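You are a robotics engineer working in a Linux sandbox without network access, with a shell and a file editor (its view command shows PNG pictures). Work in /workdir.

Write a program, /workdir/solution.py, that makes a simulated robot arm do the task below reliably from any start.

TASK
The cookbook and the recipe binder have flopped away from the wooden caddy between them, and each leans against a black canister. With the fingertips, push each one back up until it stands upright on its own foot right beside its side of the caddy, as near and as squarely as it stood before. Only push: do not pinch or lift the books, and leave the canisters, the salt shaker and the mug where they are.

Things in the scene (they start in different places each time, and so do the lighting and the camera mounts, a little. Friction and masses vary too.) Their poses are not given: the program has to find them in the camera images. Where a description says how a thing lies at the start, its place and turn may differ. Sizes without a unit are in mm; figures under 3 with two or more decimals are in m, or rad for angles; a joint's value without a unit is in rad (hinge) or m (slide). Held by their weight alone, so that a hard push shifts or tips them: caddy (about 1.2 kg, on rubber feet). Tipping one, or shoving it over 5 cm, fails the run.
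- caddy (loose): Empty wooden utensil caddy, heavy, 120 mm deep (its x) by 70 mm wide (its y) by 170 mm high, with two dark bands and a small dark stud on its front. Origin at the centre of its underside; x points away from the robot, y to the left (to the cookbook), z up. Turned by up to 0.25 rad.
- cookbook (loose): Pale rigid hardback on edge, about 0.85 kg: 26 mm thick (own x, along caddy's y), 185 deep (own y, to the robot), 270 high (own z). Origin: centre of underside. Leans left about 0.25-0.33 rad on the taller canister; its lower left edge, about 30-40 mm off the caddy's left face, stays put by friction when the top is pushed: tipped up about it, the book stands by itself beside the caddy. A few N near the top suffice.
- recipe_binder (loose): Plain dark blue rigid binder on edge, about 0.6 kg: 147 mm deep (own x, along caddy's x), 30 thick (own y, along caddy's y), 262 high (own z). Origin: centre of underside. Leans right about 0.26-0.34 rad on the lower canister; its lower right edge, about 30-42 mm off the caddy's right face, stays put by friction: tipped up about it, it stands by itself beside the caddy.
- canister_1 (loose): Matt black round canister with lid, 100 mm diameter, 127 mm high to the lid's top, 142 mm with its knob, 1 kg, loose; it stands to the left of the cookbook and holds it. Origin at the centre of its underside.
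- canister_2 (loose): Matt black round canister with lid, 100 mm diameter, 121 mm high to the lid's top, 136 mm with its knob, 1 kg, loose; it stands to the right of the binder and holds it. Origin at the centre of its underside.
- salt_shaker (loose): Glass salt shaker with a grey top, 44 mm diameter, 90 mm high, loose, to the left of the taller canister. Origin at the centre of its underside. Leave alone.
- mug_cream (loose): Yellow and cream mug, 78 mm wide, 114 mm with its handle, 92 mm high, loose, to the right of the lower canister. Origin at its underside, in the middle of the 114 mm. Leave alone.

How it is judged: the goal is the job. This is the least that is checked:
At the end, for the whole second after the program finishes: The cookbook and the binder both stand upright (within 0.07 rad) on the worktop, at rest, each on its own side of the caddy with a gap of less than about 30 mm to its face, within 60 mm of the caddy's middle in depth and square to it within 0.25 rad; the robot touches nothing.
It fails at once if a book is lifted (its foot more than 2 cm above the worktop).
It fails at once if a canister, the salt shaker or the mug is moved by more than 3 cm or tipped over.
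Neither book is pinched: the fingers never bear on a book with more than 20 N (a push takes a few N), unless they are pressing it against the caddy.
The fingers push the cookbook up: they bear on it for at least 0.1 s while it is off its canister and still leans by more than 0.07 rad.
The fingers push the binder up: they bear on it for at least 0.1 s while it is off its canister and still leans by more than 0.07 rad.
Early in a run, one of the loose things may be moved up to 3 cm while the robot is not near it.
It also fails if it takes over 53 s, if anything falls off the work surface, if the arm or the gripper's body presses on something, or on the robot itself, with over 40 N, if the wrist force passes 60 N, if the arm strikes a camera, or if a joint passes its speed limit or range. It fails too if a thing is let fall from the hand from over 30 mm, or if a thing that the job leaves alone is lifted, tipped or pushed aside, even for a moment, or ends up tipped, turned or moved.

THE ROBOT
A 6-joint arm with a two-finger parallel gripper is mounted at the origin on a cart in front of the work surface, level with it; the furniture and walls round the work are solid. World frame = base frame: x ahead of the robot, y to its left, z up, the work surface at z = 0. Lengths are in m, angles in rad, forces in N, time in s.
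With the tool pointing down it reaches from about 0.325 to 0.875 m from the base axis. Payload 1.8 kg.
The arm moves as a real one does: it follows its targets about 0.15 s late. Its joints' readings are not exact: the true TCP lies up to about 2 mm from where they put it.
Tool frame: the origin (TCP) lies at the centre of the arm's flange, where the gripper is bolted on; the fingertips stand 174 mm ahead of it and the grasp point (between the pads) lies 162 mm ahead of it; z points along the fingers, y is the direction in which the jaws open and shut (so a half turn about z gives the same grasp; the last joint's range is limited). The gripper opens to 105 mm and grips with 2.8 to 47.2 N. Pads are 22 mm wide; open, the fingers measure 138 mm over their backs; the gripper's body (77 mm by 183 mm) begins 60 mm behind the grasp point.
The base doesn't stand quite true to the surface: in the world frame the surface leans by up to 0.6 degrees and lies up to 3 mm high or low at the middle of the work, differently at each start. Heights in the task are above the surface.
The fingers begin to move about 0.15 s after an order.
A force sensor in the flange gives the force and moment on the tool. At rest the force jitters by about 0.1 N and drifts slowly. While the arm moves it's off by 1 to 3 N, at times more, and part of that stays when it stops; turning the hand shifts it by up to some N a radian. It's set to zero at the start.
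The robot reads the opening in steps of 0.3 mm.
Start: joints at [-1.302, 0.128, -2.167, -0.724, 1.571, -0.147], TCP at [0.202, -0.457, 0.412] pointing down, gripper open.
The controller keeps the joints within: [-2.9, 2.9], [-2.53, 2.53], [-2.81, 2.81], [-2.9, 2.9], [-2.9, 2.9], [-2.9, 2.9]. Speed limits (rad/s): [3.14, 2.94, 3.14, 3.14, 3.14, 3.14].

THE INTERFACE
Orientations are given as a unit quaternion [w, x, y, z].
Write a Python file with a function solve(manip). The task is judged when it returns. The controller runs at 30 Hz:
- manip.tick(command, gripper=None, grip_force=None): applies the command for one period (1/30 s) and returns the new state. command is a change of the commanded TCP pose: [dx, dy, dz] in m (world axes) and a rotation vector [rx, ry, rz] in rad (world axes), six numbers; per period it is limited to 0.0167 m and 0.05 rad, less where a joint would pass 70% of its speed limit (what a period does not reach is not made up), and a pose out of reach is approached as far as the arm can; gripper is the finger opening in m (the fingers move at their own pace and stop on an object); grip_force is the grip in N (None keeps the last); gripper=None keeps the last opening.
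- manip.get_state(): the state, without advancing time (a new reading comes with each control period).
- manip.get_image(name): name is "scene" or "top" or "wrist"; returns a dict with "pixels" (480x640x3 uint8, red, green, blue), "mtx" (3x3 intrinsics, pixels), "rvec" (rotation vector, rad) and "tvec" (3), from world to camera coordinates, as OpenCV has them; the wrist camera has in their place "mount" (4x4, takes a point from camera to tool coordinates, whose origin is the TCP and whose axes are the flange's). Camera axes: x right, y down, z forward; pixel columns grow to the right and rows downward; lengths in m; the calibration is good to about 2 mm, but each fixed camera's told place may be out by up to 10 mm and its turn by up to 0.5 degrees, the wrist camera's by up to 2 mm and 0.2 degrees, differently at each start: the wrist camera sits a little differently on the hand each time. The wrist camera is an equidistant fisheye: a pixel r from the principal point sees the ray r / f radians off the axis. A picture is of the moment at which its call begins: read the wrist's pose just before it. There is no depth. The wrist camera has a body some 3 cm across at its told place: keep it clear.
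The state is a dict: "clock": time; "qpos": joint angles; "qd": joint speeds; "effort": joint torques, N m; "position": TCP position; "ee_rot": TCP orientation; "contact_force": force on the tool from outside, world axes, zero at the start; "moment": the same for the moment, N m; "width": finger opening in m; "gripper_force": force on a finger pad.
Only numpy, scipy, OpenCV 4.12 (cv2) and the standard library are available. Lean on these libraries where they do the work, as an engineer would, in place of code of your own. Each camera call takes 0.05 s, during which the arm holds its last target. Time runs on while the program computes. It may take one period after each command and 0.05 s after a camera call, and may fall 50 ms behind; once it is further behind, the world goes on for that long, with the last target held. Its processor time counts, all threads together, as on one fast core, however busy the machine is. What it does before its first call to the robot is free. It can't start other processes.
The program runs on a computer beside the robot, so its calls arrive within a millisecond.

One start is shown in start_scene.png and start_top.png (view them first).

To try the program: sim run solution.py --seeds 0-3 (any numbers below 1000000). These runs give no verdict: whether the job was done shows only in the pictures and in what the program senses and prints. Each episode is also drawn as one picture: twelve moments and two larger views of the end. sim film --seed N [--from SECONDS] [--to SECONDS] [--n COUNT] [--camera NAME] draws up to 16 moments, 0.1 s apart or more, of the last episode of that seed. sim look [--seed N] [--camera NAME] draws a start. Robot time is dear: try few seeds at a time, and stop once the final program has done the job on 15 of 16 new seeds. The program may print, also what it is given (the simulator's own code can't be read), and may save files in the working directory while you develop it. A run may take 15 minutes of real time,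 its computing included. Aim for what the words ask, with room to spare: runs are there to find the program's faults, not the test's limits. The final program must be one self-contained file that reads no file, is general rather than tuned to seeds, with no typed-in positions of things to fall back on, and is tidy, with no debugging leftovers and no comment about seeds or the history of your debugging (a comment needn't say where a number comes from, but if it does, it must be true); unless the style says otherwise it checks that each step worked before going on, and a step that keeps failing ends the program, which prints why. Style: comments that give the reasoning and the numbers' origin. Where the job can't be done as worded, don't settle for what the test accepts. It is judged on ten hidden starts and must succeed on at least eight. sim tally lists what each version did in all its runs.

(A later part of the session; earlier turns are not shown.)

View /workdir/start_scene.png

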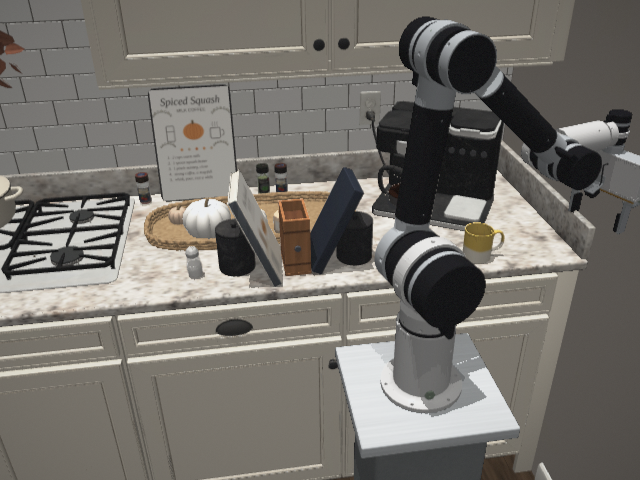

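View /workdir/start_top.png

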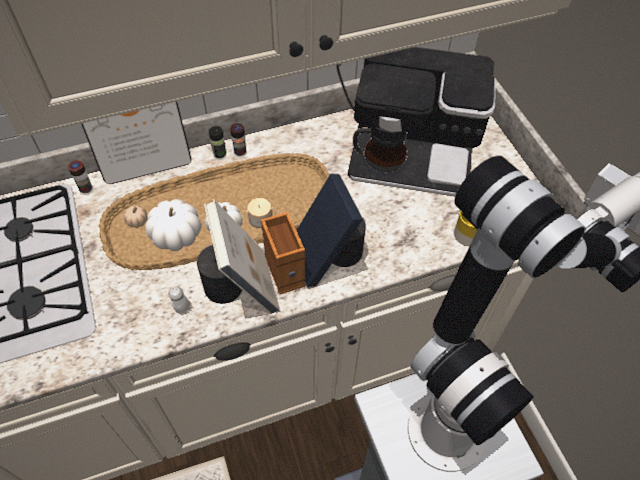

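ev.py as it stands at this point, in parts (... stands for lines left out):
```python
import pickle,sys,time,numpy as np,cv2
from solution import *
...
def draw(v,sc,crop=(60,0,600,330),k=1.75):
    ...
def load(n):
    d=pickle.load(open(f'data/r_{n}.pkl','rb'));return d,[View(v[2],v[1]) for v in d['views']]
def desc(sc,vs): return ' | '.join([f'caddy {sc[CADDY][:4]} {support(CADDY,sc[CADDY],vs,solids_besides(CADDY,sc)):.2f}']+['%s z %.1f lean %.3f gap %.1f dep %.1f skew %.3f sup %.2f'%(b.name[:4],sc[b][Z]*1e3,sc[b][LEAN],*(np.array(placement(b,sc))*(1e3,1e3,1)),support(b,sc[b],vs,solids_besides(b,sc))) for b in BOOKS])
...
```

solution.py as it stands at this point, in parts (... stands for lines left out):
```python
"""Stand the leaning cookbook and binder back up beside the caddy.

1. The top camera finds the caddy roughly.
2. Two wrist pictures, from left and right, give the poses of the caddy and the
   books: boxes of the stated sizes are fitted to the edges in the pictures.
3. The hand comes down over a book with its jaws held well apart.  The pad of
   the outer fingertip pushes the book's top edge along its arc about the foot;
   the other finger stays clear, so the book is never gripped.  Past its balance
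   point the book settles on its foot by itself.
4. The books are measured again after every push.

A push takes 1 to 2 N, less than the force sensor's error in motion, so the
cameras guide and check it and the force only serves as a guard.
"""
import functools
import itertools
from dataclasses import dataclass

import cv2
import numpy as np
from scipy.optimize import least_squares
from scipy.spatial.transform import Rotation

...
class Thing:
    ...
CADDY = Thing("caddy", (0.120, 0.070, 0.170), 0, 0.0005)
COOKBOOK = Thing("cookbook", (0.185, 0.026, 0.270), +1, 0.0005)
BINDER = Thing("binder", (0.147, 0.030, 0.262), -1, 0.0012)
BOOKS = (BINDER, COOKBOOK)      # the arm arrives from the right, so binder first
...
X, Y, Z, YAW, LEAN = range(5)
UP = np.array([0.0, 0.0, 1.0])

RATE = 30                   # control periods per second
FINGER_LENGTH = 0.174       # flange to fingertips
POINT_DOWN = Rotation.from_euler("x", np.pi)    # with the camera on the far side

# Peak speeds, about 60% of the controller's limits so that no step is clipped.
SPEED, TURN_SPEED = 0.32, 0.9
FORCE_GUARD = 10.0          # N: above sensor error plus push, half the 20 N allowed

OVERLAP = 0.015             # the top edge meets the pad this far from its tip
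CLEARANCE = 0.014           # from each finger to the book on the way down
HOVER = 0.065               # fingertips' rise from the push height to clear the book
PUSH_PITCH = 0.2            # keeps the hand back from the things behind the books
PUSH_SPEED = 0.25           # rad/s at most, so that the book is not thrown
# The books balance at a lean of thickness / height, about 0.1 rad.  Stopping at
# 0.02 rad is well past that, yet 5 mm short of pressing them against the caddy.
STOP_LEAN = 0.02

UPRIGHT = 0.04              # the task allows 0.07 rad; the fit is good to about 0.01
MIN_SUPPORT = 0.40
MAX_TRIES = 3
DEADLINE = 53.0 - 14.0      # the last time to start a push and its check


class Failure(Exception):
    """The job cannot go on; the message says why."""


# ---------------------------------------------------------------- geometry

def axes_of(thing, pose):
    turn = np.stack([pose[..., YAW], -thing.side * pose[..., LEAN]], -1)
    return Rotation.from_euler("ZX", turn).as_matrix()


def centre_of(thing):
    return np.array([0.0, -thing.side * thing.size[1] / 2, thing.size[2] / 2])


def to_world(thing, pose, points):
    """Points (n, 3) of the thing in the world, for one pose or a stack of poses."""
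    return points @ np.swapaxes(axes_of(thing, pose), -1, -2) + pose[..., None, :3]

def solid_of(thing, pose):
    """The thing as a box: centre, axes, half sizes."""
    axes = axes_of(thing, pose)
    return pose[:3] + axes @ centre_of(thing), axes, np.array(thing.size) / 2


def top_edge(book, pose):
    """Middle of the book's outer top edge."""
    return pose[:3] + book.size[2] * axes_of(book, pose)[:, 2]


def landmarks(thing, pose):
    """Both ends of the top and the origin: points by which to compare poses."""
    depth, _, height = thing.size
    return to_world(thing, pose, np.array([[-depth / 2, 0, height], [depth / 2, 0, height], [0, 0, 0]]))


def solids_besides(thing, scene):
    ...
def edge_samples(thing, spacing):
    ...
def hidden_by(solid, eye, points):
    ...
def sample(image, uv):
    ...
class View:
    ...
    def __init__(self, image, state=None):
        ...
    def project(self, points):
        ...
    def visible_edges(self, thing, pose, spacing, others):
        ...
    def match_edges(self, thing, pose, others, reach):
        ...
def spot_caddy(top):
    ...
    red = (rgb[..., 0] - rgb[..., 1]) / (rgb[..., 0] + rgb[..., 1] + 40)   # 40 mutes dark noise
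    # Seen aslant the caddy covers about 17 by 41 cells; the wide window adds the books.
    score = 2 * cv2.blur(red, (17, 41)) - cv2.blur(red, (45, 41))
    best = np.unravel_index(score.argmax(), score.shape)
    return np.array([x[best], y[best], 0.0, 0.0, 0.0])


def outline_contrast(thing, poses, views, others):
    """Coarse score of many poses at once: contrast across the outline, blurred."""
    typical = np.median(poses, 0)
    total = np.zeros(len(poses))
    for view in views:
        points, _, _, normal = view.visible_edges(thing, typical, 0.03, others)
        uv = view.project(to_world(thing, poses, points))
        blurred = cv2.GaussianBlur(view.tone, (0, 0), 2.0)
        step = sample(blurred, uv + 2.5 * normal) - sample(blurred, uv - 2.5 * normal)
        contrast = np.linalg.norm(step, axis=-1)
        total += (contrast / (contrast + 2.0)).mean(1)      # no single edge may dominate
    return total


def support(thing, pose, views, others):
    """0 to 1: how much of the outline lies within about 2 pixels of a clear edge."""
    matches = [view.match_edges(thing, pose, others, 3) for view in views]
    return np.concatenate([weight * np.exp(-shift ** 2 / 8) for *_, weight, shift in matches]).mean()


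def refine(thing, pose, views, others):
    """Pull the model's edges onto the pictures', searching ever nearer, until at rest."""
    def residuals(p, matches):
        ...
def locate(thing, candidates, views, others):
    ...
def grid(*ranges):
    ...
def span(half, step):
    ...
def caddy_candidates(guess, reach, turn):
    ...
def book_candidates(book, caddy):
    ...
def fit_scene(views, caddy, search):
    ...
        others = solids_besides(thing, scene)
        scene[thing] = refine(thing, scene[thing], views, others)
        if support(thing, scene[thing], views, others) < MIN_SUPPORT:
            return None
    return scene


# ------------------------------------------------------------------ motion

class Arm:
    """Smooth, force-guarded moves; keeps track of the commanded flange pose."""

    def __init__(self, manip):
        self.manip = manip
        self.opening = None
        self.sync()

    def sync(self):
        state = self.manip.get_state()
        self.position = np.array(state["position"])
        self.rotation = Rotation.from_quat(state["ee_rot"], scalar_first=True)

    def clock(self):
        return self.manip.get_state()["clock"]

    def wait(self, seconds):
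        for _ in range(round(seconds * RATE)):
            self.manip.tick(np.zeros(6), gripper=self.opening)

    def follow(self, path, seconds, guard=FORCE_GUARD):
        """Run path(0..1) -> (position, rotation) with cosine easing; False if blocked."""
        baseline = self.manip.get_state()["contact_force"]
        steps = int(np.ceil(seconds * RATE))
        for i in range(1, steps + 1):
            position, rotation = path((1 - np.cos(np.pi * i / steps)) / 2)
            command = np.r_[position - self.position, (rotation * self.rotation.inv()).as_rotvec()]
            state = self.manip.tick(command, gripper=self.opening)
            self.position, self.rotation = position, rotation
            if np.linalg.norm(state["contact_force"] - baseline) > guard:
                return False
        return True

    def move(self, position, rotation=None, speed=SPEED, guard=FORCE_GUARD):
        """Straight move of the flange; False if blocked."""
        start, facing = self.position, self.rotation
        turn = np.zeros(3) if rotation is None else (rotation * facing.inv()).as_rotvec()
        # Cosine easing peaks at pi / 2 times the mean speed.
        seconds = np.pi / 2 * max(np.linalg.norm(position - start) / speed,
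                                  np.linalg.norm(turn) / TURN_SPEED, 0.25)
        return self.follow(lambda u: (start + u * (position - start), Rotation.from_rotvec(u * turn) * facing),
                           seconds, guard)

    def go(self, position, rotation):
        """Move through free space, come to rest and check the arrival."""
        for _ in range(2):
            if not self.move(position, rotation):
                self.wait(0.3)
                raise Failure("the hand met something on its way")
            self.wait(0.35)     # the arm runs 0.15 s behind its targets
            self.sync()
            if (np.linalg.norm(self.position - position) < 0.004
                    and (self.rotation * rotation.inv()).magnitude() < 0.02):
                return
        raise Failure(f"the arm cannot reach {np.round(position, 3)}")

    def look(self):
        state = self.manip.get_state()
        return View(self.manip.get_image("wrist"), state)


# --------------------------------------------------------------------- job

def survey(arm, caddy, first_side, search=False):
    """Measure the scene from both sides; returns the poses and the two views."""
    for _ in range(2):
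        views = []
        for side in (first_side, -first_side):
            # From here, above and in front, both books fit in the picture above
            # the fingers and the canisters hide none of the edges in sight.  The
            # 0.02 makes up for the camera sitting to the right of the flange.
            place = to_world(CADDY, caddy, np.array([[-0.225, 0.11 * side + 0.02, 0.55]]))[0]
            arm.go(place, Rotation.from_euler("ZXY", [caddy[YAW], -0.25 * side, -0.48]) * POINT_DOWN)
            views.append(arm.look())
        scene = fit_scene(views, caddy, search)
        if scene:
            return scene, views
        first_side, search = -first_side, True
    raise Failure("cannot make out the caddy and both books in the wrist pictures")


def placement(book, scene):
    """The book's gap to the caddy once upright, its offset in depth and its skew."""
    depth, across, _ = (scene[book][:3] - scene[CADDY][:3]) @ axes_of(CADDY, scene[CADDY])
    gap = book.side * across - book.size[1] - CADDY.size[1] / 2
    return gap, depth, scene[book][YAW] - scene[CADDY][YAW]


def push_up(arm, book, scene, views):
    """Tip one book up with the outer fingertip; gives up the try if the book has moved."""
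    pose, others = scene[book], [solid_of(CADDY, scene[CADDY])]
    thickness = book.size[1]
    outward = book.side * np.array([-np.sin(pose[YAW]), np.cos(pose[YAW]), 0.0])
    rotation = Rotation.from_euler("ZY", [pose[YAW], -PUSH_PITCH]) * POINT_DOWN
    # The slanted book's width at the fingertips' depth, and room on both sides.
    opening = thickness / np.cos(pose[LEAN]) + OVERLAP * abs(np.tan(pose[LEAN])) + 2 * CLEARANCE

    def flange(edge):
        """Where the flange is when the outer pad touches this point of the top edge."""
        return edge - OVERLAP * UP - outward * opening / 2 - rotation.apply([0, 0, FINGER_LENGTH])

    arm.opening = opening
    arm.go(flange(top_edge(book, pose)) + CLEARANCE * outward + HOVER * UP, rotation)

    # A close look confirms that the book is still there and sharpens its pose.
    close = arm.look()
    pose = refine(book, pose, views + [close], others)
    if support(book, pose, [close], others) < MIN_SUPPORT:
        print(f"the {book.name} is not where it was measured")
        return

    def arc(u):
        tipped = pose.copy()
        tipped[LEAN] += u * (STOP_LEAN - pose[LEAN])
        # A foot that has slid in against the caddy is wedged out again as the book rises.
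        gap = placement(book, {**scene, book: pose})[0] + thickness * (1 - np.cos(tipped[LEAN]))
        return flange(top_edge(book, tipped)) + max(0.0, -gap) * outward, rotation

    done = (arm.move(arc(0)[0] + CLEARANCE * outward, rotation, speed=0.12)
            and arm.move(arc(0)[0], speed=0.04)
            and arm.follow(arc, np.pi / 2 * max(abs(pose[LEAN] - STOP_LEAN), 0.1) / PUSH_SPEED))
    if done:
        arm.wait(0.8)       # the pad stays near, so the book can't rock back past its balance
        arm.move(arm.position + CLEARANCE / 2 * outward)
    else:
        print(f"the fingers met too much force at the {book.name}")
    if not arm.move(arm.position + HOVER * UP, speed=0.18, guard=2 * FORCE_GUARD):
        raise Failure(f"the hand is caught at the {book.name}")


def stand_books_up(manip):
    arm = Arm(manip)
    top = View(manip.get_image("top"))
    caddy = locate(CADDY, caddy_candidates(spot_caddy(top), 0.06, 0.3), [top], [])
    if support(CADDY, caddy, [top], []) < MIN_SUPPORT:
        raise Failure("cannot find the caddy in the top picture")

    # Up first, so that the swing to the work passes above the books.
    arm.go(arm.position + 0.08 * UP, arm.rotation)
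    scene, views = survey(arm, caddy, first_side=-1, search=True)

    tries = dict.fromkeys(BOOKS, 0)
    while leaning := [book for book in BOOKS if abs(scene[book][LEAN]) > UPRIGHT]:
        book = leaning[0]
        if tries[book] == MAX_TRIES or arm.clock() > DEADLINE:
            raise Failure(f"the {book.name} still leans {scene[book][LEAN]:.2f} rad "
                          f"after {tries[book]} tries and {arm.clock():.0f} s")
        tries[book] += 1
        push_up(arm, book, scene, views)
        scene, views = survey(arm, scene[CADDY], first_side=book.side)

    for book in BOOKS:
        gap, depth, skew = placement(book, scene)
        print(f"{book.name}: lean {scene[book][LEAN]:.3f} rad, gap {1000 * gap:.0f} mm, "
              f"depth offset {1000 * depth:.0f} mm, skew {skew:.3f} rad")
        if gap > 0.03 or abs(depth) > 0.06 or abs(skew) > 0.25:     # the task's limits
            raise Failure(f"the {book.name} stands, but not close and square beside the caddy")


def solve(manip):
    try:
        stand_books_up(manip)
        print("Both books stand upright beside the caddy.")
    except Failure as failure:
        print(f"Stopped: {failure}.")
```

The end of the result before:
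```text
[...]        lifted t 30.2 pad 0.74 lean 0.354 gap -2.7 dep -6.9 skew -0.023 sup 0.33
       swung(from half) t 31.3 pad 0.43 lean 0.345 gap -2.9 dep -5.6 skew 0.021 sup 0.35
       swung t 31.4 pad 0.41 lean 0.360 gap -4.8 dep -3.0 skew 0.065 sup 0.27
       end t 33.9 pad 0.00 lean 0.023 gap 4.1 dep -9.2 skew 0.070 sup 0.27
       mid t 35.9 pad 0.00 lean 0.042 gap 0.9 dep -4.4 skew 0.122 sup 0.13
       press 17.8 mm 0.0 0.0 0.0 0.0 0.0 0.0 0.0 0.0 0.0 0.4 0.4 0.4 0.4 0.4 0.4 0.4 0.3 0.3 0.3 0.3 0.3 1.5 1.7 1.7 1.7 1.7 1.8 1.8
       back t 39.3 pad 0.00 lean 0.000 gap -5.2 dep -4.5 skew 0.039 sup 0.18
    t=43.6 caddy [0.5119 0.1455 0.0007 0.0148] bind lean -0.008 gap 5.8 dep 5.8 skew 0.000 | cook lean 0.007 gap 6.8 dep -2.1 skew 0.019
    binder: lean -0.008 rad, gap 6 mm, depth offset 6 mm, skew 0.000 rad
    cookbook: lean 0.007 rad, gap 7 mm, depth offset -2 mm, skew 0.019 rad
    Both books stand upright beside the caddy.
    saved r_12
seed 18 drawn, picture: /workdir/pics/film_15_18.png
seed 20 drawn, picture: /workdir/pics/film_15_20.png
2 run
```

```bash
cd /workdir; cat > t7.py <<'E'
from ev import *
import solution
d,V=load(12);print([(i,v[0][0],round(v[1]['clock'],1)) for i,v in enumerate(d['views'])])
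solution.MIN_SUPPORT=0
c=d['scenes'][0]['caddy'];rows=[]
for ids in ((11,12),(13,14)):
    vs=[V[i] for i in ids];sc=fit_scene(vs,c,False);print(desc(sc,vs));rows.append(np.hstack([draw(v,sc) for v in vs]))
print(support(COOKBOOK,sc[COOKBOOK],[V[15]],solids_besides(COOKBOOK,sc)))
rows.append(np.hstack([draw(V[i],sc) for i in (15,16)]))
cv2.imwrite('pics/m.png',np.vstack(rows))
out=[]
for n in range(13):
    d,V=load(n);t=[v.pixels[140:340,120:520,::-1] for v,r in zip(V,d['views']) if r[0]=='top']
    out.append(np.dstack([t[0][...,1],t[-1][...,1],t[-1][...,1]]))
out+=[out[0]*0]*2
cv2.imwrite('pics/m2.png',np.vstack([np.hstack(out[i:i+3]) for i in range(0,15,3)]))
E
python3 t7.py
```

View /workdir/pics/m.png

View /workdir/pics/m2.png

```text
[(0, 't', 0.0), (1, 'w', 3.6), (2, 'w', 5.1), (3, 'w', 7.7), (4, 'w', 9.9), (5, 'w', 11.1), (6, 'w', 11.1), (7, 'w', 14.1), (8, 'w', 15.6), (9, 'w', 17.6), (10, 'w', 19.1), (11, 'w', 21.6), (12, 'w', 23.0), (13, 'w', 24.2), (14, 'w', 25.7), (15, 'w', 27.9), (16, 'w', 30.1), (17, 'w', 31.3), (18, 'w', 31.3), (19, 'w', 33.8), (20, 'w', 35.9), (21, 'w', 37.8), (22, 'w', 39.3), (23, 'w', 41.7), (24, 'w', 43.2), (25, 't', 43.6), (26, 's', 43.6)]
caddy [0.5117 0.1453 0.0011 0.0171] 0.50 | bind z -4.4 lean 0.083 gap 33.0 dep 8.6 skew -0.001 sup 0.38 | cook z 1.4 lean 0.355 gap 0.0 dep -2.5 skew 0.017 sup 0.59
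caddy [0.5116 0.1454 0.0011 0.0138] 0.60 | bind z 1.8 lean -0.008 gap 5.7 dep 6.2 skew 0.002 sup 0.56 | cook z 1.4 lean 0.354 gap 0.2 dep -2.6 skew 0.020 sup 0.58
0.431693475371378
```

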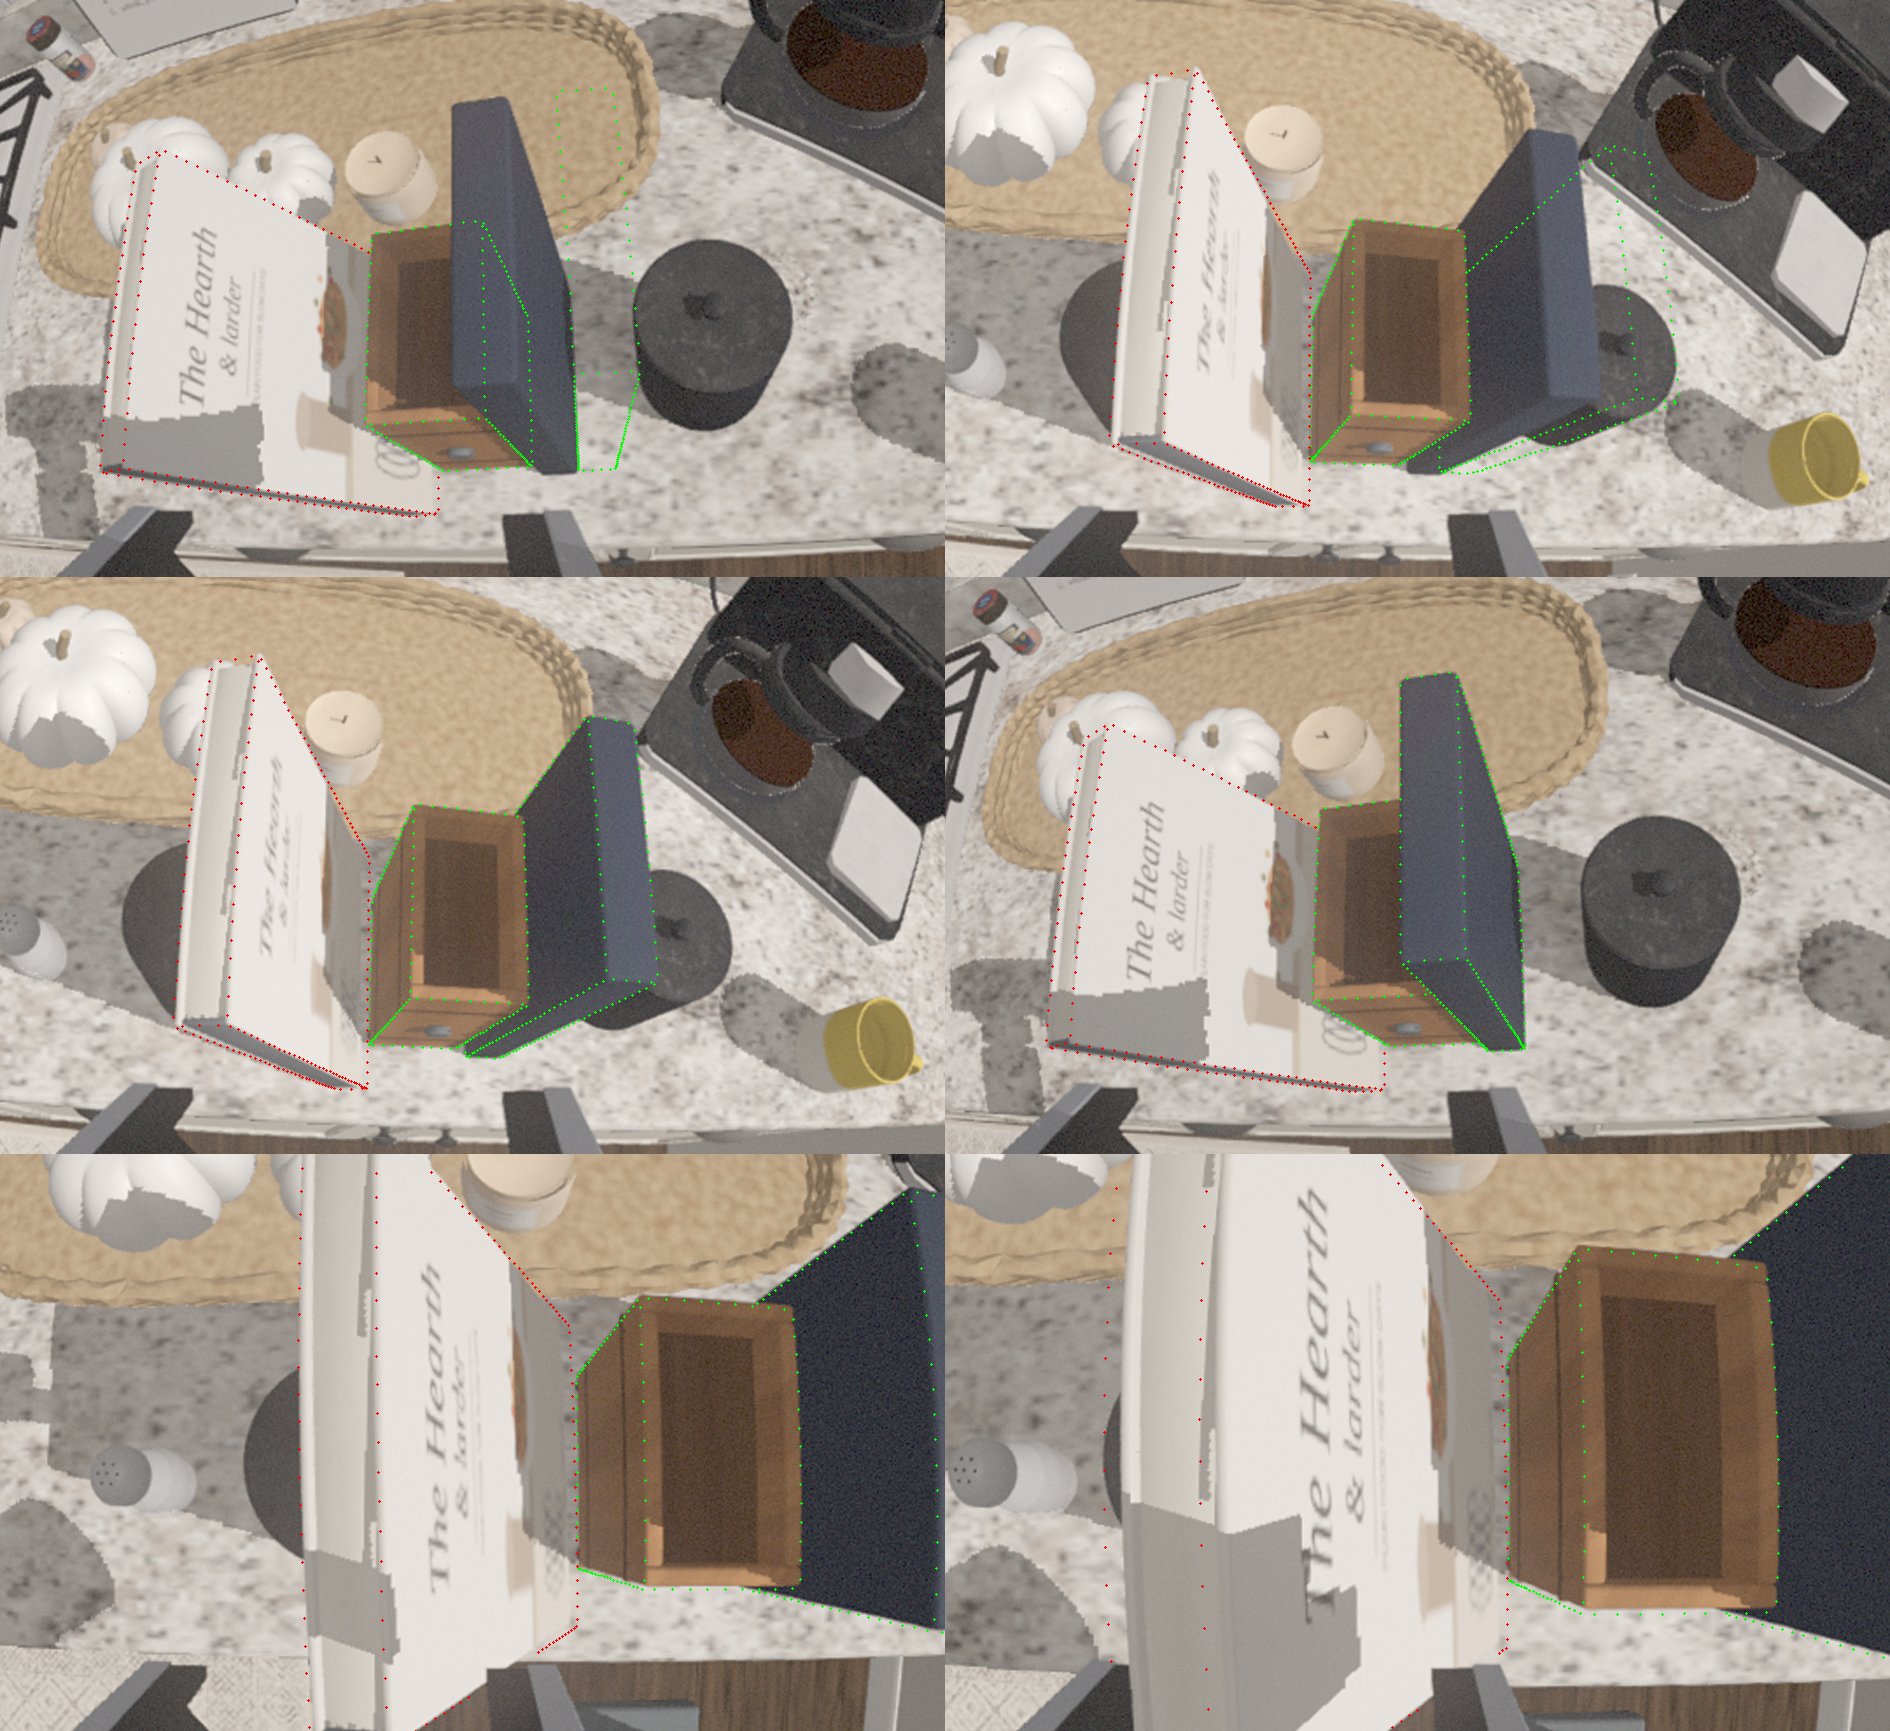

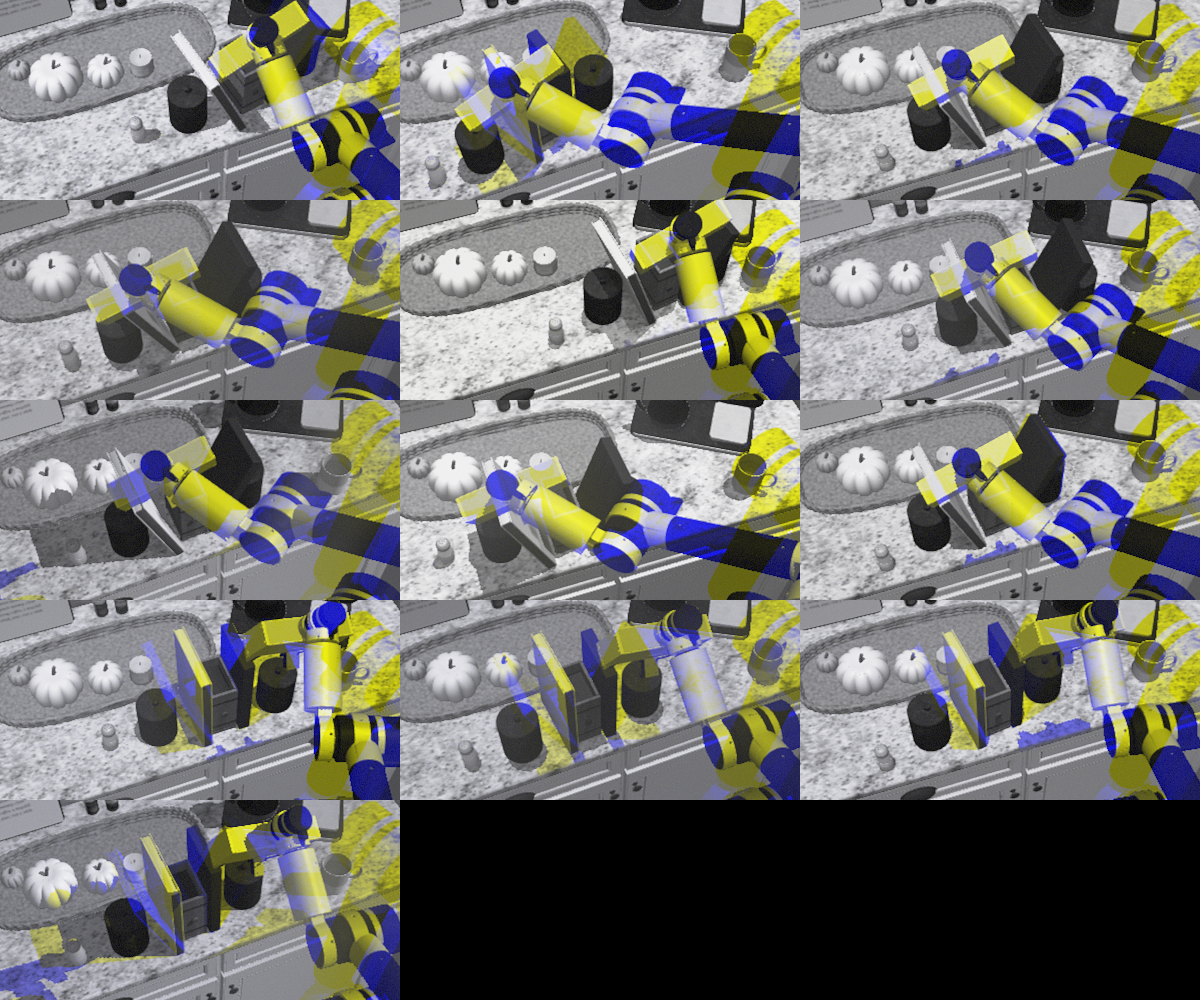

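```bash
cd /workdir; python3 - <<'E'
s=open('solution.py').read()

a=s.index('"""Stand the');b=s.index("import functools")
s='''"""Stand the leaning cookbook and binder back up beside the caddy.

1. The top camera finds the caddy roughly.
2. Two wrist pictures, from left and right, give the poses of the caddy and the
   books: boxes of the stated sizes are fitted to the edges in the pictures.
3. The hand comes down over a book with its jaws held well apart.  The pad of
   the outer fingertip pushes the book's top edge along its arc about the foot;
   the other finger stays clear, so the book is never gripped.  Past its balance
   point the book settles on its foot by itself.
4. The pad's force tells whether the book stands unaided, and two more wrist
   pictures check both books at the end.

A leaning book's foot has often slid in against the caddy.  Pushed straight up,
such a book lands on the caddy's rubber feet, which stick out a little, and falls
back when let go.  The class Push says how it is got off them.
"""
'''+s[b:]

a=s.index("# Peak speeds");b=s.index("class Failure")
s=s[:a]+'''# Peak speeds, about 60% of the controller's limits so that no step is clipped.
SPEED, TURN_SPEED = 0.32, 0.9
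# Rises in wrist force (N) that stop a move.  A push takes 1 to 2 N and the sensor
# errs by about 3 N in motion; turning the hand on the way can add some 8 N.
PUSH_GUARD, TRAVEL_GUARD = 10.0, 20.0
PAD_TOUCH = 0.02            # the pad reads 0 when free, 0.05 or more with a book on it

OVERLAP = 0.017             # the top edge meets the pad this far from its tip
CLEARANCE = 0.014           # from each finger to the book on the way down
HOVER = 0.065               # fingertips' rise from the push height to clear the books
PUSH_PITCH = 0.2            # keeps the hand back from the things behind the books
PUSH_SPEED = 0.25           # rad/s at most, so that the book is not thrown
# The books balance at a lean of thickness / height, about 0.1 rad.  Stopping at
# 0.035 rad is well past that, and leaves the pad 9 mm short of the standing book.
STOP_LEAN = 0.035

# The caddy's rubber feet are about 50 mm before and behind its middle and stick
# out about 2 mm.  A book is safe from them with 2 mm more for the fit's error.
FOOT_SPACING, FOOT_CLEAR = 0.05, 0.004
# For each go at a caught book: the swing in rad, which takes it 11 mm or more
# clear of the far rubber foot, and how far the top is pressed past the place
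# where an upright book would lie flat against the caddy.
FREEING = ((0.10, 0.005), (0.14, 0.009))

UPRIGHT = 0.04              # the task allows 0.07 rad; the fit is good to about 0.02
MIN_SUPPORT = 0.42          # right fits score 0.5 to 0.7, bare worktop about 0.3
MAX_ROUNDS = 3
DEADLINE = 38.0             # s; a push and its check started later would overrun 53 s


'''+s[b:]

s=s.replace('''class Failure(Exception):
    """The job cannot go on; the message says why."""
''','''class Failure(Exception):
    """The job cannot go on; the message says why."""


class Blocked(Failure):
    """A move was stopped by its force guard."""
''')

a=s.index("def outline_contrast");b=s.index("def support(")
s=s[:a]+'''def outline_contrast(thing, poses, views, others):
    """Coarse score of many poses at once: contrast across the outline, blurred."""
    # Poses of like lean show the same edges, running much the same way.
    band = np.round(poses[:, LEAN] / 0.12)
    total = np.zeros(len(poses))
    for view in views:
        blurred = cv2.GaussianBlur(view.tone, (0, 0), 2.0)
        for group in (band == b for b in np.unique(band)):
            points, _, _, normal = view.visible_edges(thing, np.median(poses[group], 0), 0.03, others)
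            uv = view.project(to_world(thing, poses[group], points))
            step = sample(blurred, uv + 2.5 * normal) - sample(blurred, uv - 2.5 * normal)
            contrast = np.linalg.norm(step, axis=-1)
            total[group] += (contrast / (contrast + 2.0)).mean(1)   # no one edge may dominate
    return total


'''+s[b:]

s=s.replace('''def landmarks(''','''def placement(book, pose, caddy):
    """The gap to the caddy that the book has once upright, its offset in depth, its skew."""
    depth, across, _ = (pose[:3] - caddy[:3]) @ axes_of(CADDY, caddy)
    return book.side * across - book.size[1] - CADDY.size[1] / 2, depth, pose[YAW] - caddy[YAW]


def landmarks(''')
s=s.replace('''def top_edge(book, pose):
    """Middle of the book's outer top edge."""
    return pose[:3] + book.size[2] * axes_of(book, pose)[:, 2]
''','''def top_edge(book, pose, along=0.0):
    """The point of the book's outer top edge `along` behind its middle."""
    return pose[:3] + axes_of(book, pose) @ (along, 0.0, book.size[2])
''')

a=s.index("# ------------------------------------------------------------------ motion")
s=s[:a]+'''# ------------------------------------------------------------------ motion

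class Arm:
    """Smooth, force-guarded moves; keeps track of the commanded flange pose."""

    def __init__(self, manip):
        self.manip = manip
        self.opening = None
        self.pad_log = []       # the pad's force in every period so far
        self.sync()

    def sync(self):
        state = self.manip.get_state()
        self.position = np.array(state["position"])
        self.rotation = Rotation.from_quat(state["ee_rot"], scalar_first=True)

    def clock(self):
        return self.manip.get_state()["clock"]

    def tick(self, command):
        state = self.manip.tick(command, gripper=self.opening)
        self.pad_log.append(state["gripper_force"])
        return state

    def wait(self, seconds):
        for _ in range(round(seconds * RATE)):
            self.tick(np.zeros(6))

    def follow(self, path, seconds, guard=PUSH_GUARD):
        """Run along path(0..1) -> (position, rotation) with cosine easing."""
        baseline = self.manip.get_state()["contact_force"]
        steps = int(np.ceil(seconds * RATE))
        for i in range(1, steps + 1):
            position, rotation = path((1 - np.cos(np.pi * i / steps)) / 2)
            turn = (rotation * self.rotation.inv()).as_rotvec()
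            state = self.tick(np.r_[position - self.position, turn])
            self.position, self.rotation = position, rotation
            force = np.linalg.norm(state["contact_force"] - baseline)
            if force > guard:
                raise Blocked(f"the hand met {force:.0f} N at {np.round(position, 3)}")

    def move(self, position, rotation=None, speed=SPEED, guard=PUSH_GUARD):
        """Move the flange in a straight line."""
        start, facing = self.position, self.rotation
        turn = np.zeros(3) if rotation is None else (rotation * facing.inv()).as_rotvec()
        # Cosine easing peaks at pi / 2 times the mean speed.
        seconds = np.pi / 2 * max(np.linalg.norm(position - start) / speed,
                                  np.linalg.norm(turn) / TURN_SPEED, 0.2)
        self.follow(lambda u: (start + u * (position - start), Rotation.from_rotvec(u * turn) * facing),
                    seconds, guard)

    def go(self, position, rotation):
        """Move through free space, come to rest and check the arrival."""
        for _ in range(2):
            self.move(position, rotation, guard=TRAVEL_GUARD)
            self.wait(0.35)     # the arm runs 0.15 s behind its targets
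            self.sync()
            if (np.linalg.norm(self.position - position) < 0.005
                    and (self.rotation * rotation.inv()).magnitude() < 0.02):
                return
        raise Failure(f"the arm cannot reach {np.round(position, 3)}")

    def look(self):
        state = self.manip.get_state()
        return View(self.manip.get_image("wrist"), state)


class Push:
    """Tips one book up with the pad of the outer fingertip.

    A book that would land on both of the caddy's rubber feet can't be levered
    off them, for the caddy rocks first.  From one foot it slips off at under 2 N.
    So while such a book still leans, the pad draws the front of its top edge
    towards the robot, which swings the far end of its foot out.  Once up, it is
    pressed lightly against the caddy's rim: that levers the near end out as well
    and leaves the book square.
    """

    def __init__(self, arm, book, scene):
        self.arm, self.book, self.pose, self.caddy = arm, book, scene[book], scene[CADDY]
        self.outward = book.side * axes_of(CADDY, self.caddy)[:, 1]
        self.rotation = Rotation.from_euler("ZY", [self.caddy[YAW], -PUSH_PITCH]) * POINT_DOWN
        # The slanted book's width down to the fingertips, and room on both sides.
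        lean = self.pose[LEAN]
        self.opening = book.size[1] / np.cos(lean) + OVERLAP * np.tan(lean) + 2 * CLEARANCE
        # One pad's width from the front end, so the pad stays on the edge when drawn.
        self.front = 0.022 - book.size[0] / 2
        gap, _, skew = placement(book, self.pose, self.caddy)
        self.on_one_foot = gap - FOOT_SPACING * abs(skew) < FOOT_CLEAR
        self.on_both_feet = gap + FOOT_SPACING * abs(skew) < FOOT_CLEAR
        self.along = self.front if self.on_both_feet else 0.0

    def flange(self, pose):
        """Where the flange is when the outer pad touches the book in this pose."""
        return (top_edge(self.book, pose, self.along) - OVERLAP * UP
                - self.outward * self.opening / 2 - self.rotation.apply([0, 0, FINGER_LENGTH]))

    def entry(self):
        """Where the flange is with the leaning book midway between the fingers."""
        return self.flange(self.pose) + CLEARANCE * self.outward

    def against_caddy(self, lean, swing=0.0):
        """The book's pose with its foot at the caddy's front corner and its far end swung out."""
        depth = placement(self.book, self.pose, self.caddy)[1]
        across = (CADDY.size[1] / 2 + self.book.size[1] * np.cos(lean)
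                  + swing * (CADDY.size[0] / 2 + depth))
        place = to_world(CADDY, self.caddy, np.array([[depth, self.book.side * across, 0.0]]))[0]
        return np.r_[place, self.caddy[YAW] + self.book.side * swing, lean]

    def guide(self, start, end, seconds=None):
        """Keep the pad on the top edge while the book goes from one pose to another."""
        seconds = seconds or np.pi / 2 * max(abs(end[LEAN] - start[LEAN]), 0.08) / PUSH_SPEED
        self.arm.follow(lambda u: (self.flange(start + u * (end - start)), self.rotation), seconds)

    def slide(self, pose, along):
        """Shift the pad along the top edge; near upright the book barely bears on it."""
        self.along = along
        self.arm.move(self.flange(pose), speed=0.09)

    def leans_on_pad(self):
        """Let the book settle, then take the median force: a rocking book only taps the pad."""
        self.arm.wait(0.5)
        return np.median(self.arm.pad_log[-7:]) > PAD_TOUCH

    def approach(self, views):
        """Hover over the book and take a close look; False if it has been moved."""
        self.arm.opening = self.opening
        self.arm.go(self.entry() + HOVER * UP, self.rotation)
        book, close, others = self.book, [self.arm.look()], [solid_of(CADDY, self.caddy)]
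        self.pose = refine(book, self.pose, views + close, others)
        rival = locate(book, book_candidates(book, self.caddy), close, others)
        shift = (top_edge(book, rival) - top_edge(book, self.pose)) @ self.outward
        return (abs(shift) < CLEARANCE / 2
                or support(book, rival, close, others) < support(book, self.pose, close, others) + 0.08)

    def swing_and_raise(self, start, swing):
        """From a foot against the caddy, swing the far end out and tip the book up."""
        # The swing works best at full lean, where the pad has most grip and leverage.
        # It brings the book's middle nearer the canister, so the book is eased up too.
        eased = start - 0.025 * np.eye(5)[LEAN]
        swung = self.against_caddy(eased[LEAN] - 0.3 * swing, swing)
        raised = self.against_caddy(STOP_LEAN, swing)
        self.guide(start, eased)
        self.guide(eased, swung, 0.9)
        self.guide(swung, raised)
        return raised

    def press_square(self, raised, depth):
        """Press the middle of the top edge towards the caddy, then ease off again."""
        self.slide(raised, 0.0)
        # The edge rises as the book tips inwards; 3 mm up keeps the pad from bearing down.
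        pressed = self.flange(self.against_caddy(0.0)) - depth * self.outward + 0.003 * UP
        self.arm.move(pressed, speed=0.02)
        self.arm.wait(0.3)
        self.arm.move(self.flange(raised), speed=0.03)

    def stand(self):
        """Bring the book up until it stands clear of the pad; False if it will not."""
        self.arm.move(self.entry(), self.rotation, speed=0.13)
        self.arm.move(self.flange(self.pose), speed=0.05)
        (swing, depth), (wider, deeper) = FREEING
        if self.on_both_feet:
            raised = self.swing_and_raise(self.pose, swing)
        else:
            raised = np.r_[self.pose[:LEAN], STOP_LEAN]
            self.guide(self.pose, raised)
        if self.on_one_foot or self.leans_on_pad():
            self.press_square(raised, depth)
        if not self.leans_on_pad():
            return True

        # Still caught, so its foot is against the caddy.  Lower it nearly onto the
        # canister's rim (about 0.125 m high) and go again.
        print(f"The {self.book.name} is caught on the caddy's feet; trying again.")
        gap = max(0.0, placement(self.book, self.pose, self.caddy)[0])
        lowered = self.against_caddy(np.arctan(np.tan(self.pose[LEAN]) + gap / 0.125))
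        raised = self.against_caddy(STOP_LEAN)
        self.slide(raised, self.front)
        self.guide(raised, lowered)
        self.press_square(self.swing_and_raise(lowered, wider), deeper)
        return not self.leans_on_pad()

    def withdraw(self, standing):
        """Leave upwards; a book that leans on the pad is first let down onto its canister."""
        self.arm.move(self.arm.position + CLEARANCE / 2 * self.outward, guard=TRAVEL_GUARD)
        if not standing and self.leans_on_pad():
            self.arm.move(self.entry(), speed=0.06, guard=TRAVEL_GUARD)
        self.arm.move(self.arm.position + HOVER * UP, speed=0.18, guard=TRAVEL_GUARD)

    def run(self, views):
        """One whole push; True if the pad felt the book and then left it standing."""
        name = self.book.name
        if not self.approach(views):
            print(f"The {name} is no longer where it was measured.")
            return False
        begun = len(self.arm.pad_log)
        try:
            standing = self.stand()
            trouble = None if standing else "it would not stand without the finger"
        except Blocked as blocked:
            standing, trouble = False, blocked
        if standing and max(self.arm.pad_log[begun:]) < PAD_TOUCH:
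            trouble = "the finger never felt it"
        self.withdraw(standing)
        if trouble:
            print(f"Pushing the {name} failed: {trouble}.")
        return not trouble


# --------------------------------------------------------------------- job

def survey(arm, caddy, first_side, search):
    """Measure the scene from both sides; returns the poses and the two views."""
    for _ in range(2):
        views = []
        for side in (first_side, -first_side):
            # From here, above and in front, both books fit in the picture above
            # the fingers, and the canisters hide none of the edges in sight.  The
            # 0.02 makes up for the camera sitting to the right of the flange.
            place = to_world(CADDY, caddy, np.array([[-0.225, 0.11 * side + 0.02, 0.55]]))[0]
            arm.go(place, Rotation.from_euler("ZXY", [caddy[YAW], -0.25 * side, -0.48]) * POINT_DOWN)
            views.append(arm.look())
        scene = fit_scene(views, caddy, search)
        if scene:
            return scene, views
        first_side, search = -first_side, True
    raise Failure("cannot make out the caddy and both books in the wrist pictures")


def check_result(scene):
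    """Print how the books stand; fail if either is outside the task's limits."""
    for book in BOOKS:
        lean = scene[book][LEAN]
        gap, depth, skew = placement(book, scene[book], scene[CADDY])
        print(f"{book.name}: lean {lean:.3f} rad, gap {1000 * gap:.0f} mm, "
              f"depth offset {1000 * depth:.0f} mm, skew {skew:.3f} rad")
        if abs(lean) > UPRIGHT or gap > 0.03 or abs(depth) > 0.06 or abs(skew) > 0.25:
            raise Failure(f"the {book.name} does not stand upright, close and square beside the caddy")


def stand_books_up(manip):
    arm = Arm(manip)
    top = View(manip.get_image("top"))
    caddy = locate(CADDY, caddy_candidates(spot_caddy(top), 0.06, 0.3), [top], [])
    if support(CADDY, caddy, [top], []) < MIN_SUPPORT:
        raise Failure("cannot find the caddy in the top picture")

    # Up first, so that the fingertips travel above the height of the books.
    arm.move(arm.position + 0.08 * UP, guard=TRAVEL_GUARD)
    scene, views = survey(arm, caddy, first_side=-1, search=True)

    for _ in range(MAX_ROUNDS):
        leaning = [book for book in BOOKS if scene[book][LEAN] > UPRIGHT]
        if not leaning:
            break
        for book in leaning:
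            if arm.clock() > DEADLINE:
                raise Failure(f"the {book.name} still leans and there is no time for another push")
            worked = Push(arm, book, scene).run(views)
            if not worked:
                break
        # After a mishap anything may have moved, the caddy too.
        scene, views = survey(arm, scene[CADDY], first_side=book.side, search=not worked)
    check_result(scene)


def solve(manip):
    try:
        stand_books_up(manip)
        print("Both books stand upright beside the caddy.")
    except Failure as failure:
        print(f"Stopped: {failure}.")
'''
open('solution.py','w').write(s)
s=open('devtail.py').read().replace("placement(b,sc)","placement(b,sc[b],sc[CADDY])");open('devtail.py','w').write(s)
s=open('ev.py').read().replace("placement(b,sc)","placement(b,sc[b],sc[CADDY])");open('ev.py','w').write(s)
E
cat > t8.py <<'E'
# replay every recorded survey pair and hover view through the current vision code
from ev import *
import solution,glob
solution.MIN_SUPPORT=0
for n in map(int,sys.argv[1:]):
    d,V=load(n);S=[i for i,v in enumerate(d['views']) if v[0]=='wrist' and v[1]['position'][2]>0.53]
    c=locate(CADDY,caddy_candidates(spot_caddy(V[0]),0.06,0.3),[V[0]],[]);print(n,'top sup %.2f'%support(CADDY,c,[V[0]],[]))
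    for k,(i,j) in enumerate(zip(S[::2],S[1::2])):
        vs=[V[i],V[j]];t=time.process_time();sc=fit_scene(vs,c,k==0);c=sc[CADDY];print('  ',desc(sc,vs),'%.2fs'%(time.process_time()-t))
        if k:
            s2=fit_scene(vs,c,True)
            if max(np.abs(landmarks(t,s2[t])-landmarks(t,sc[t])).max() for t in sc)>.003: print('   SEARCH DIFFERS',desc(s2,vs))
        if j+1<len(V) and d['views'][j+1][0]=='wrist' and j+1 not in S:
            cl=[V[j+1]];b=BINDER if (cl[0].eye-c[:3])@axes_of(CADDY,c)[:,1]<0 else COOKBOOK;o=[solid_of(CADDY,c)];t=time.process_time()
            p=refine(b,sc[b],vs+cl,o);r=locate(b,book_candidates(b,c),cl,o)
            print('      close',b.name,'refit',(top_edge(b,p)-top_edge(b,sc[b]))*1e3,'rival',(top_edge(b,r)-top_edge(b,p))*1e3,'sup %.2f rival %.2f'%(support(b,p,cl,o),support(b,r,cl,o)),'%.2fs'%(time.process_time()-t))
E
python3 t8.py $(seq 0 12)
python3 - <<'E'
import pickle,numpy as np
for n in range(13):
    d=pickle.load(open(f'/workdir/data/r_{n}.pkl','rb'));F=np.array([s['contact_force'] for s in d['log']]);print(n,'max |F| first 4 s %.1f'%np.linalg.norm(F[:130],axis=1).max(),end='; ')
E
```

```text
0 top sup 0.70
   caddy [ 0.5249 -0.009  -0.0011  0.1692] 0.65 | bind z -1.3 lean 0.413 gap -3.6 dep -0.7 skew -0.007 sup 0.64 | cook z -1.8 lean 0.326 gap 8.5 dep -9.7 skew -0.006 sup 0.67 0.52s
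      close binder refit [ 0.842  -0.2824 -0.719 ] rival [ 0.5541 -0.4449  1.4008] sup 0.68 rival 0.70 0.11s
   caddy [ 0.5248 -0.0089 -0.0011  0.1702] 0.65 | bind z -1.1 lean 0.470 gap -4.2 dep -1.0 skew -0.008 sup 0.65 | cook z -2.0 lean 0.326 gap 8.5 dep -9.3 skew -0.007 sup 0.69 0.41s
      close binder refit [ 1.3638 -0.7451 -1.3604] rival [ 1.281  -0.5759 -2.2399] sup 0.67 rival 0.69 0.10s
   caddy [ 0.5248 -0.0087 -0.0011  0.1695] 0.65 | bind z -1.7 lean 0.544 gap -5.4 dep -1.3 skew -0.001 sup 0.66 | cook z -2.0 lean 0.325 gap 8.3 dep -9.4 skew -0.006 sup 0.69 0.40s
      close binder refit [ 0.9818 -0.2074 -0.609 ] rival [ 0.5359  0.0076 -0.0478] sup 0.63 rival 0.67 0.10s
   caddy [ 0.5248 -0.0086 -0.0012  0.172 ] 0.65 | bind z -1.4 lean 0.612 gap -6.6 dep -2.4 skew -0.001 sup 0.66 | cook z -2.0 lean 0.326 gap 8.1 dep -9.2 skew -0.009 sup 0.69 0.42s
1 top sup 0.66
   caddy [0.5275 0.2662 0.0002 0.2233] 0.58 | bind z -0.3 lean 0.401 gap -0.9 dep 1.9 skew -0.023 sup 0.51 | cook z -0.9 lean 0.347 gap 7.7 dep -4.2 skew -0.017 sup 0.60 0.53s
      close binder refit [-0.0575 -0.0779  0.0869] rival [-20.4288  23.421   11.7962] sup 0.61 rival 0.67 0.10s
   caddy [0.5276 0.2662 0.0001 0.2174] 0.59 | bind z 0.1 lean -0.002 gap 2.3 dep 3.0 skew 0.007 sup 0.50 | cook z -1.0 lean 0.347 gap 7.8 dep -4.6 skew -0.011 sup 0.59 0.40s
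      close cookbook refit [ 0.211   0.2238 -0.0304] rival [ 9.9453 24.7433  1.3847] sup 0.46 rival 0.42 0.09s
   caddy [0.5277 0.2664 0.0002 0.2214] 0.59 | bind z 0.0 lean -0.002 gap 2.5 dep 2.8 skew 0.003 sup 0.49 | cook z 0.1 lean 0.000 gap 7.8 dep -4.6 skew 0.003 sup 0.59 0.39s
   caddy [0.5276 0.2664 0.0001 0.2225] 0.58 | bind z 0.2 lean -0.002 gap 2.5 dep 2.7 skew 0.003 sup 0.50 | cook z 0.1 lean -0.000 gap 7.9 dep -4.5 skew 0.002 sup 0.59 0.37s
2 top sup 0.66
   caddy [0.5114 0.1578 0.0016 0.1273] 0.64 | bind z 2.1 lean 0.435 gap -2.8 dep 5.5 skew 0.007 sup 0.62 | cook z 1.2 lean 0.318 gap 8.5 dep 5.1 skew 0.005 sup 0.66 0.54s
3 top sup 0.62
   caddy [0.5052 0.1748 0.0017 0.0419] 0.65 | bind z 1.8 lean 0.431 gap -2.8 dep -5.6 skew -0.019 sup 0.64 | cook z 2.0 lean 0.376 gap 2.6 dep 8.0 skew 0.072 sup 0.65 0.47s
4 top sup 0.65
   caddy [ 0.5303 -0.0414  0.0037  0.1437] 0.61 | bind z 3.7 lean 0.420 gap -2.1 dep -15.5 skew 0.006 sup 0.53 | cook z 2.8 lean 0.287 gap 8.3 dep -0.2 skew -0.027 sup 0.66 0.50s
5 top sup 0.68
   caddy [ 0.5145  0.0689 -0.0002  0.0114] 0.64 | bind z -0.6 lean 0.415 gap -0.4 dep -0.7 skew -0.068 sup 0.63 | cook z 0.1 lean 0.324 gap 7.4 dep 4.0 skew 0.015 sup 0.61 0.50s
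6 top sup 0.65
   caddy [0.5116 0.1453 0.0014 0.0132] 0.61 | bind z 1.5 lean 0.429 gap -2.1 dep 4.9 skew 0.003 sup 0.62 | cook z 1.1 lean 0.355 gap -0.0 dep -2.6 skew 0.020 sup 0.59 0.49s
7 top sup 0.62
   caddy [0.5071 0.2165 0.0023 0.0232] 0.67 | bind z 2.6 lean 0.309 gap 10.1 dep -6.8 skew 0.029 sup 0.62 | cook z 0.8 lean 0.350 gap 5.0 dep -2.9 skew -0.020 sup 0.65 0.50s
8 top sup 0.66
   caddy [0.5114 0.1577 0.0015 0.1287] 0.64 | bind z 2.1 lean 0.435 gap -2.8 dep 5.4 skew 0.006 sup 0.63 | cook z 1.1 lean 0.318 gap 8.7 dep 5.2 skew 0.003 sup 0.66 0.52s
      close binder refit [ 1.107  -0.2432 -0.8051] rival [ 1.065   0.0934 -2.5701] sup 0.64 rival 0.70 0.11s
   caddy [0.5113 0.1579 0.0018 0.1294] 0.64 | bind z 2.1 lean 0.467 gap -3.6 dep 5.4 skew -0.006 sup 0.63 | cook z 1.3 lean 0.318 gap 8.5 dep 5.4 skew 0.004 sup 0.66 0.43s
9 top sup 0.68
   caddy [ 0.5145  0.0689 -0.0002  0.0122] 0.64 | bind z -0.7 lean 0.415 gap -0.4 dep -0.6 skew -0.069 sup 0.63 | cook z 0.1 lean 0.324 gap 7.6 dep 4.0 skew 0.014 sup 0.61 0.51s
      close binder refit [ 0.6972 -0.3532 -0.502 ] rival [ 0.4575 -0.2745  0.5492] sup 0.68 rival 0.70 0.10s
   caddy [ 0.5146  0.0689 -0.0002  0.0072] 0.64 | bind z -1.0 lean 0.005 gap 3.9 dep 2.5 skew 0.000 sup 0.59 | cook z 0.0 lean 0.326 gap 7.2 dep 3.6 skew 0.019 sup 0.61 0.43s
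      close cookbook refit [0.2761 0.0181 0.4137] rival [-39.4065 -91.6197  13.761 ] sup 0.51 rival 0.46 0.09s
   caddy [ 0.5146  0.0687 -0.0001  0.0064] 0.68 | bind z -0.8 lean 0.004 gap 4.0 dep 2.5 skew 0.001 sup 0.60 | cook z -5.9 lean 0.019 gap 8.3 dep 4.2 skew 0.021 sup 0.60 0.41s
10 top sup 0.62
   caddy [0.5052 0.1748 0.0016 0.0435] 0.65 | bind z 1.8 lean 0.431 gap -2.9 dep -5.8 skew -0.021 sup 0.64 | cook z 2.0 lean 0.376 gap 2.6 dep 8.1 skew 0.070 sup 0.65 0.50s
      close binder refit [0.5579 0.2638 0.253 ] rival [ 0.8991  0.2392 -0.3616] sup 0.62 rival 0.70 0.09s
   caddy [0.5053 0.175  0.002  0.0349] 0.68 | bind z 1.6 lean 0.005 gap 4.6 dep -3.8 skew 0.005 sup 0.61 | cook z 2.3 lean 0.375 gap 2.6 dep 7.4 skew 0.078 sup 0.66 0.40s
      close cookbook refit [ 0.1418  0.118  -0.3375] rival [ 1.3169  1.1427 -3.0923] sup 0.50 rival 0.52 0.10s
   caddy [0.5051 0.1746 0.0023 0.0387] 0.71 | bind z 1.6 lean 0.005 gap 4.3 dep -3.9 skew 0.002 sup 0.60 | cook z 2.1 lean -0.005 gap 5.5 dep 7.8 skew 0.044 sup 0.66 0.42s
11 top sup 0.66
   caddy [0.5114 0.1577 0.0015 0.1287] 0.64 | bind z 2.1 lean 0.435 gap -2.8 dep 5.4 skew 0.006 sup 0.63 | cook z 1.1 lean 0.318 gap 8.7 dep 5.2 skew 0.003 sup 0.66 0.53s
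      close binder refit [ 1.0869 -0.083  -0.523 ] rival [0.6239 0.2416 0.1731] sup 0.67 rival 0.71 0.11s
   caddy [0.5113 0.1577 0.0018 0.1224] 0.67 | bind z 1.8 lean -0.001 gap 2.3 dep 7.1 skew 0.005 sup 0.59 | cook z 1.3 lean 0.318 gap 8.7 dep 4.9 skew 0.011 sup 0.66 0.41s
      close cookbook refit [0.4919 0.1524 0.0656] rival [-1.1378  0.728  -4.1365] sup 0.50 rival 0.49 0.09s
   caddy [0.5115 0.1573 0.0012 0.1288] 0.70 | bind z 1.7 lean -0.001 gap 1.9 dep 6.6 skew -0.002 sup 0.60 | cook z -6.7 lean 0.009 gap 10.2 dep 6.5 skew 0.007 sup 0.63 0.42s
12 top sup 0.65
   caddy [0.5116 0.1453 0.0014 0.0135] 0.60 | bind z 1.4 lean 0.429 gap -2.1 dep 4.9 skew 0.004 sup 0.62 | cook z 1.1 lean 0.355 gap 0.1 dep -2.5 skew 0.019 sup 0.59 0.49s
      close binder refit [ 0.7796 -0.2728 -0.6072] rival [0.5223 0.0265 0.1135] sup 0.67 rival 0.69 0.10s
   caddy [0.5116 0.1453 0.0011 0.0151] 0.60 | bind z 1.5 lean -0.007 gap 5.6 dep 6.2 skew 0.001 sup 0.55 | cook z 1.4 lean 0.355 gap 0.0 dep -2.6 skew 0.019 sup 0.59 0.40s
   caddy [0.5116 0.1454 0.001  0.0139] 0.60 | bind z 1.8 lean -0.008 gap 5.7 dep 6.1 skew 0.002 sup 0.56 | cook z 1.4 lean 0.354 gap 0.2 dep -2.6 skew 0.020 sup 0.58 0.42s
      close cookbook refit [ 0.0539  0.086  -0.65  ] rival [-0.1582  0.2688 -2.2618] sup 0.45 rival 0.44 0.11s
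   caddy [0.5119 0.1455 0.0007 0.0148] 0.66 | bind z 1.7 lean -0.008 gap 5.8 dep 5.8 skew 0.000 sup 0.56 | cook z 1.4 lean 0.007 gap 6.8 dep -2.1 skew 0.019 sup 0.57 0.36s
0 max |F| first 4 s 4.3; 1 max |F| first 4 s 6.6; 2 max |F| first 4 s 6.3; 3 max |F| first 4 s 4.1; 4 max |F| first 4 s 7.7; 5 max |F| first 4 s 3.2; 6 max |F| first 4 s 10.1; 7 max |F| first 4 s 3.6; 8 max |F| first 4 s 6.3; 9 max |F| first 4 s 3.2; 10 max |F| first 4 s 4.0; 11 max |F| first 4 s 6.3; 12 max |F| first 4 s 10.1;
```

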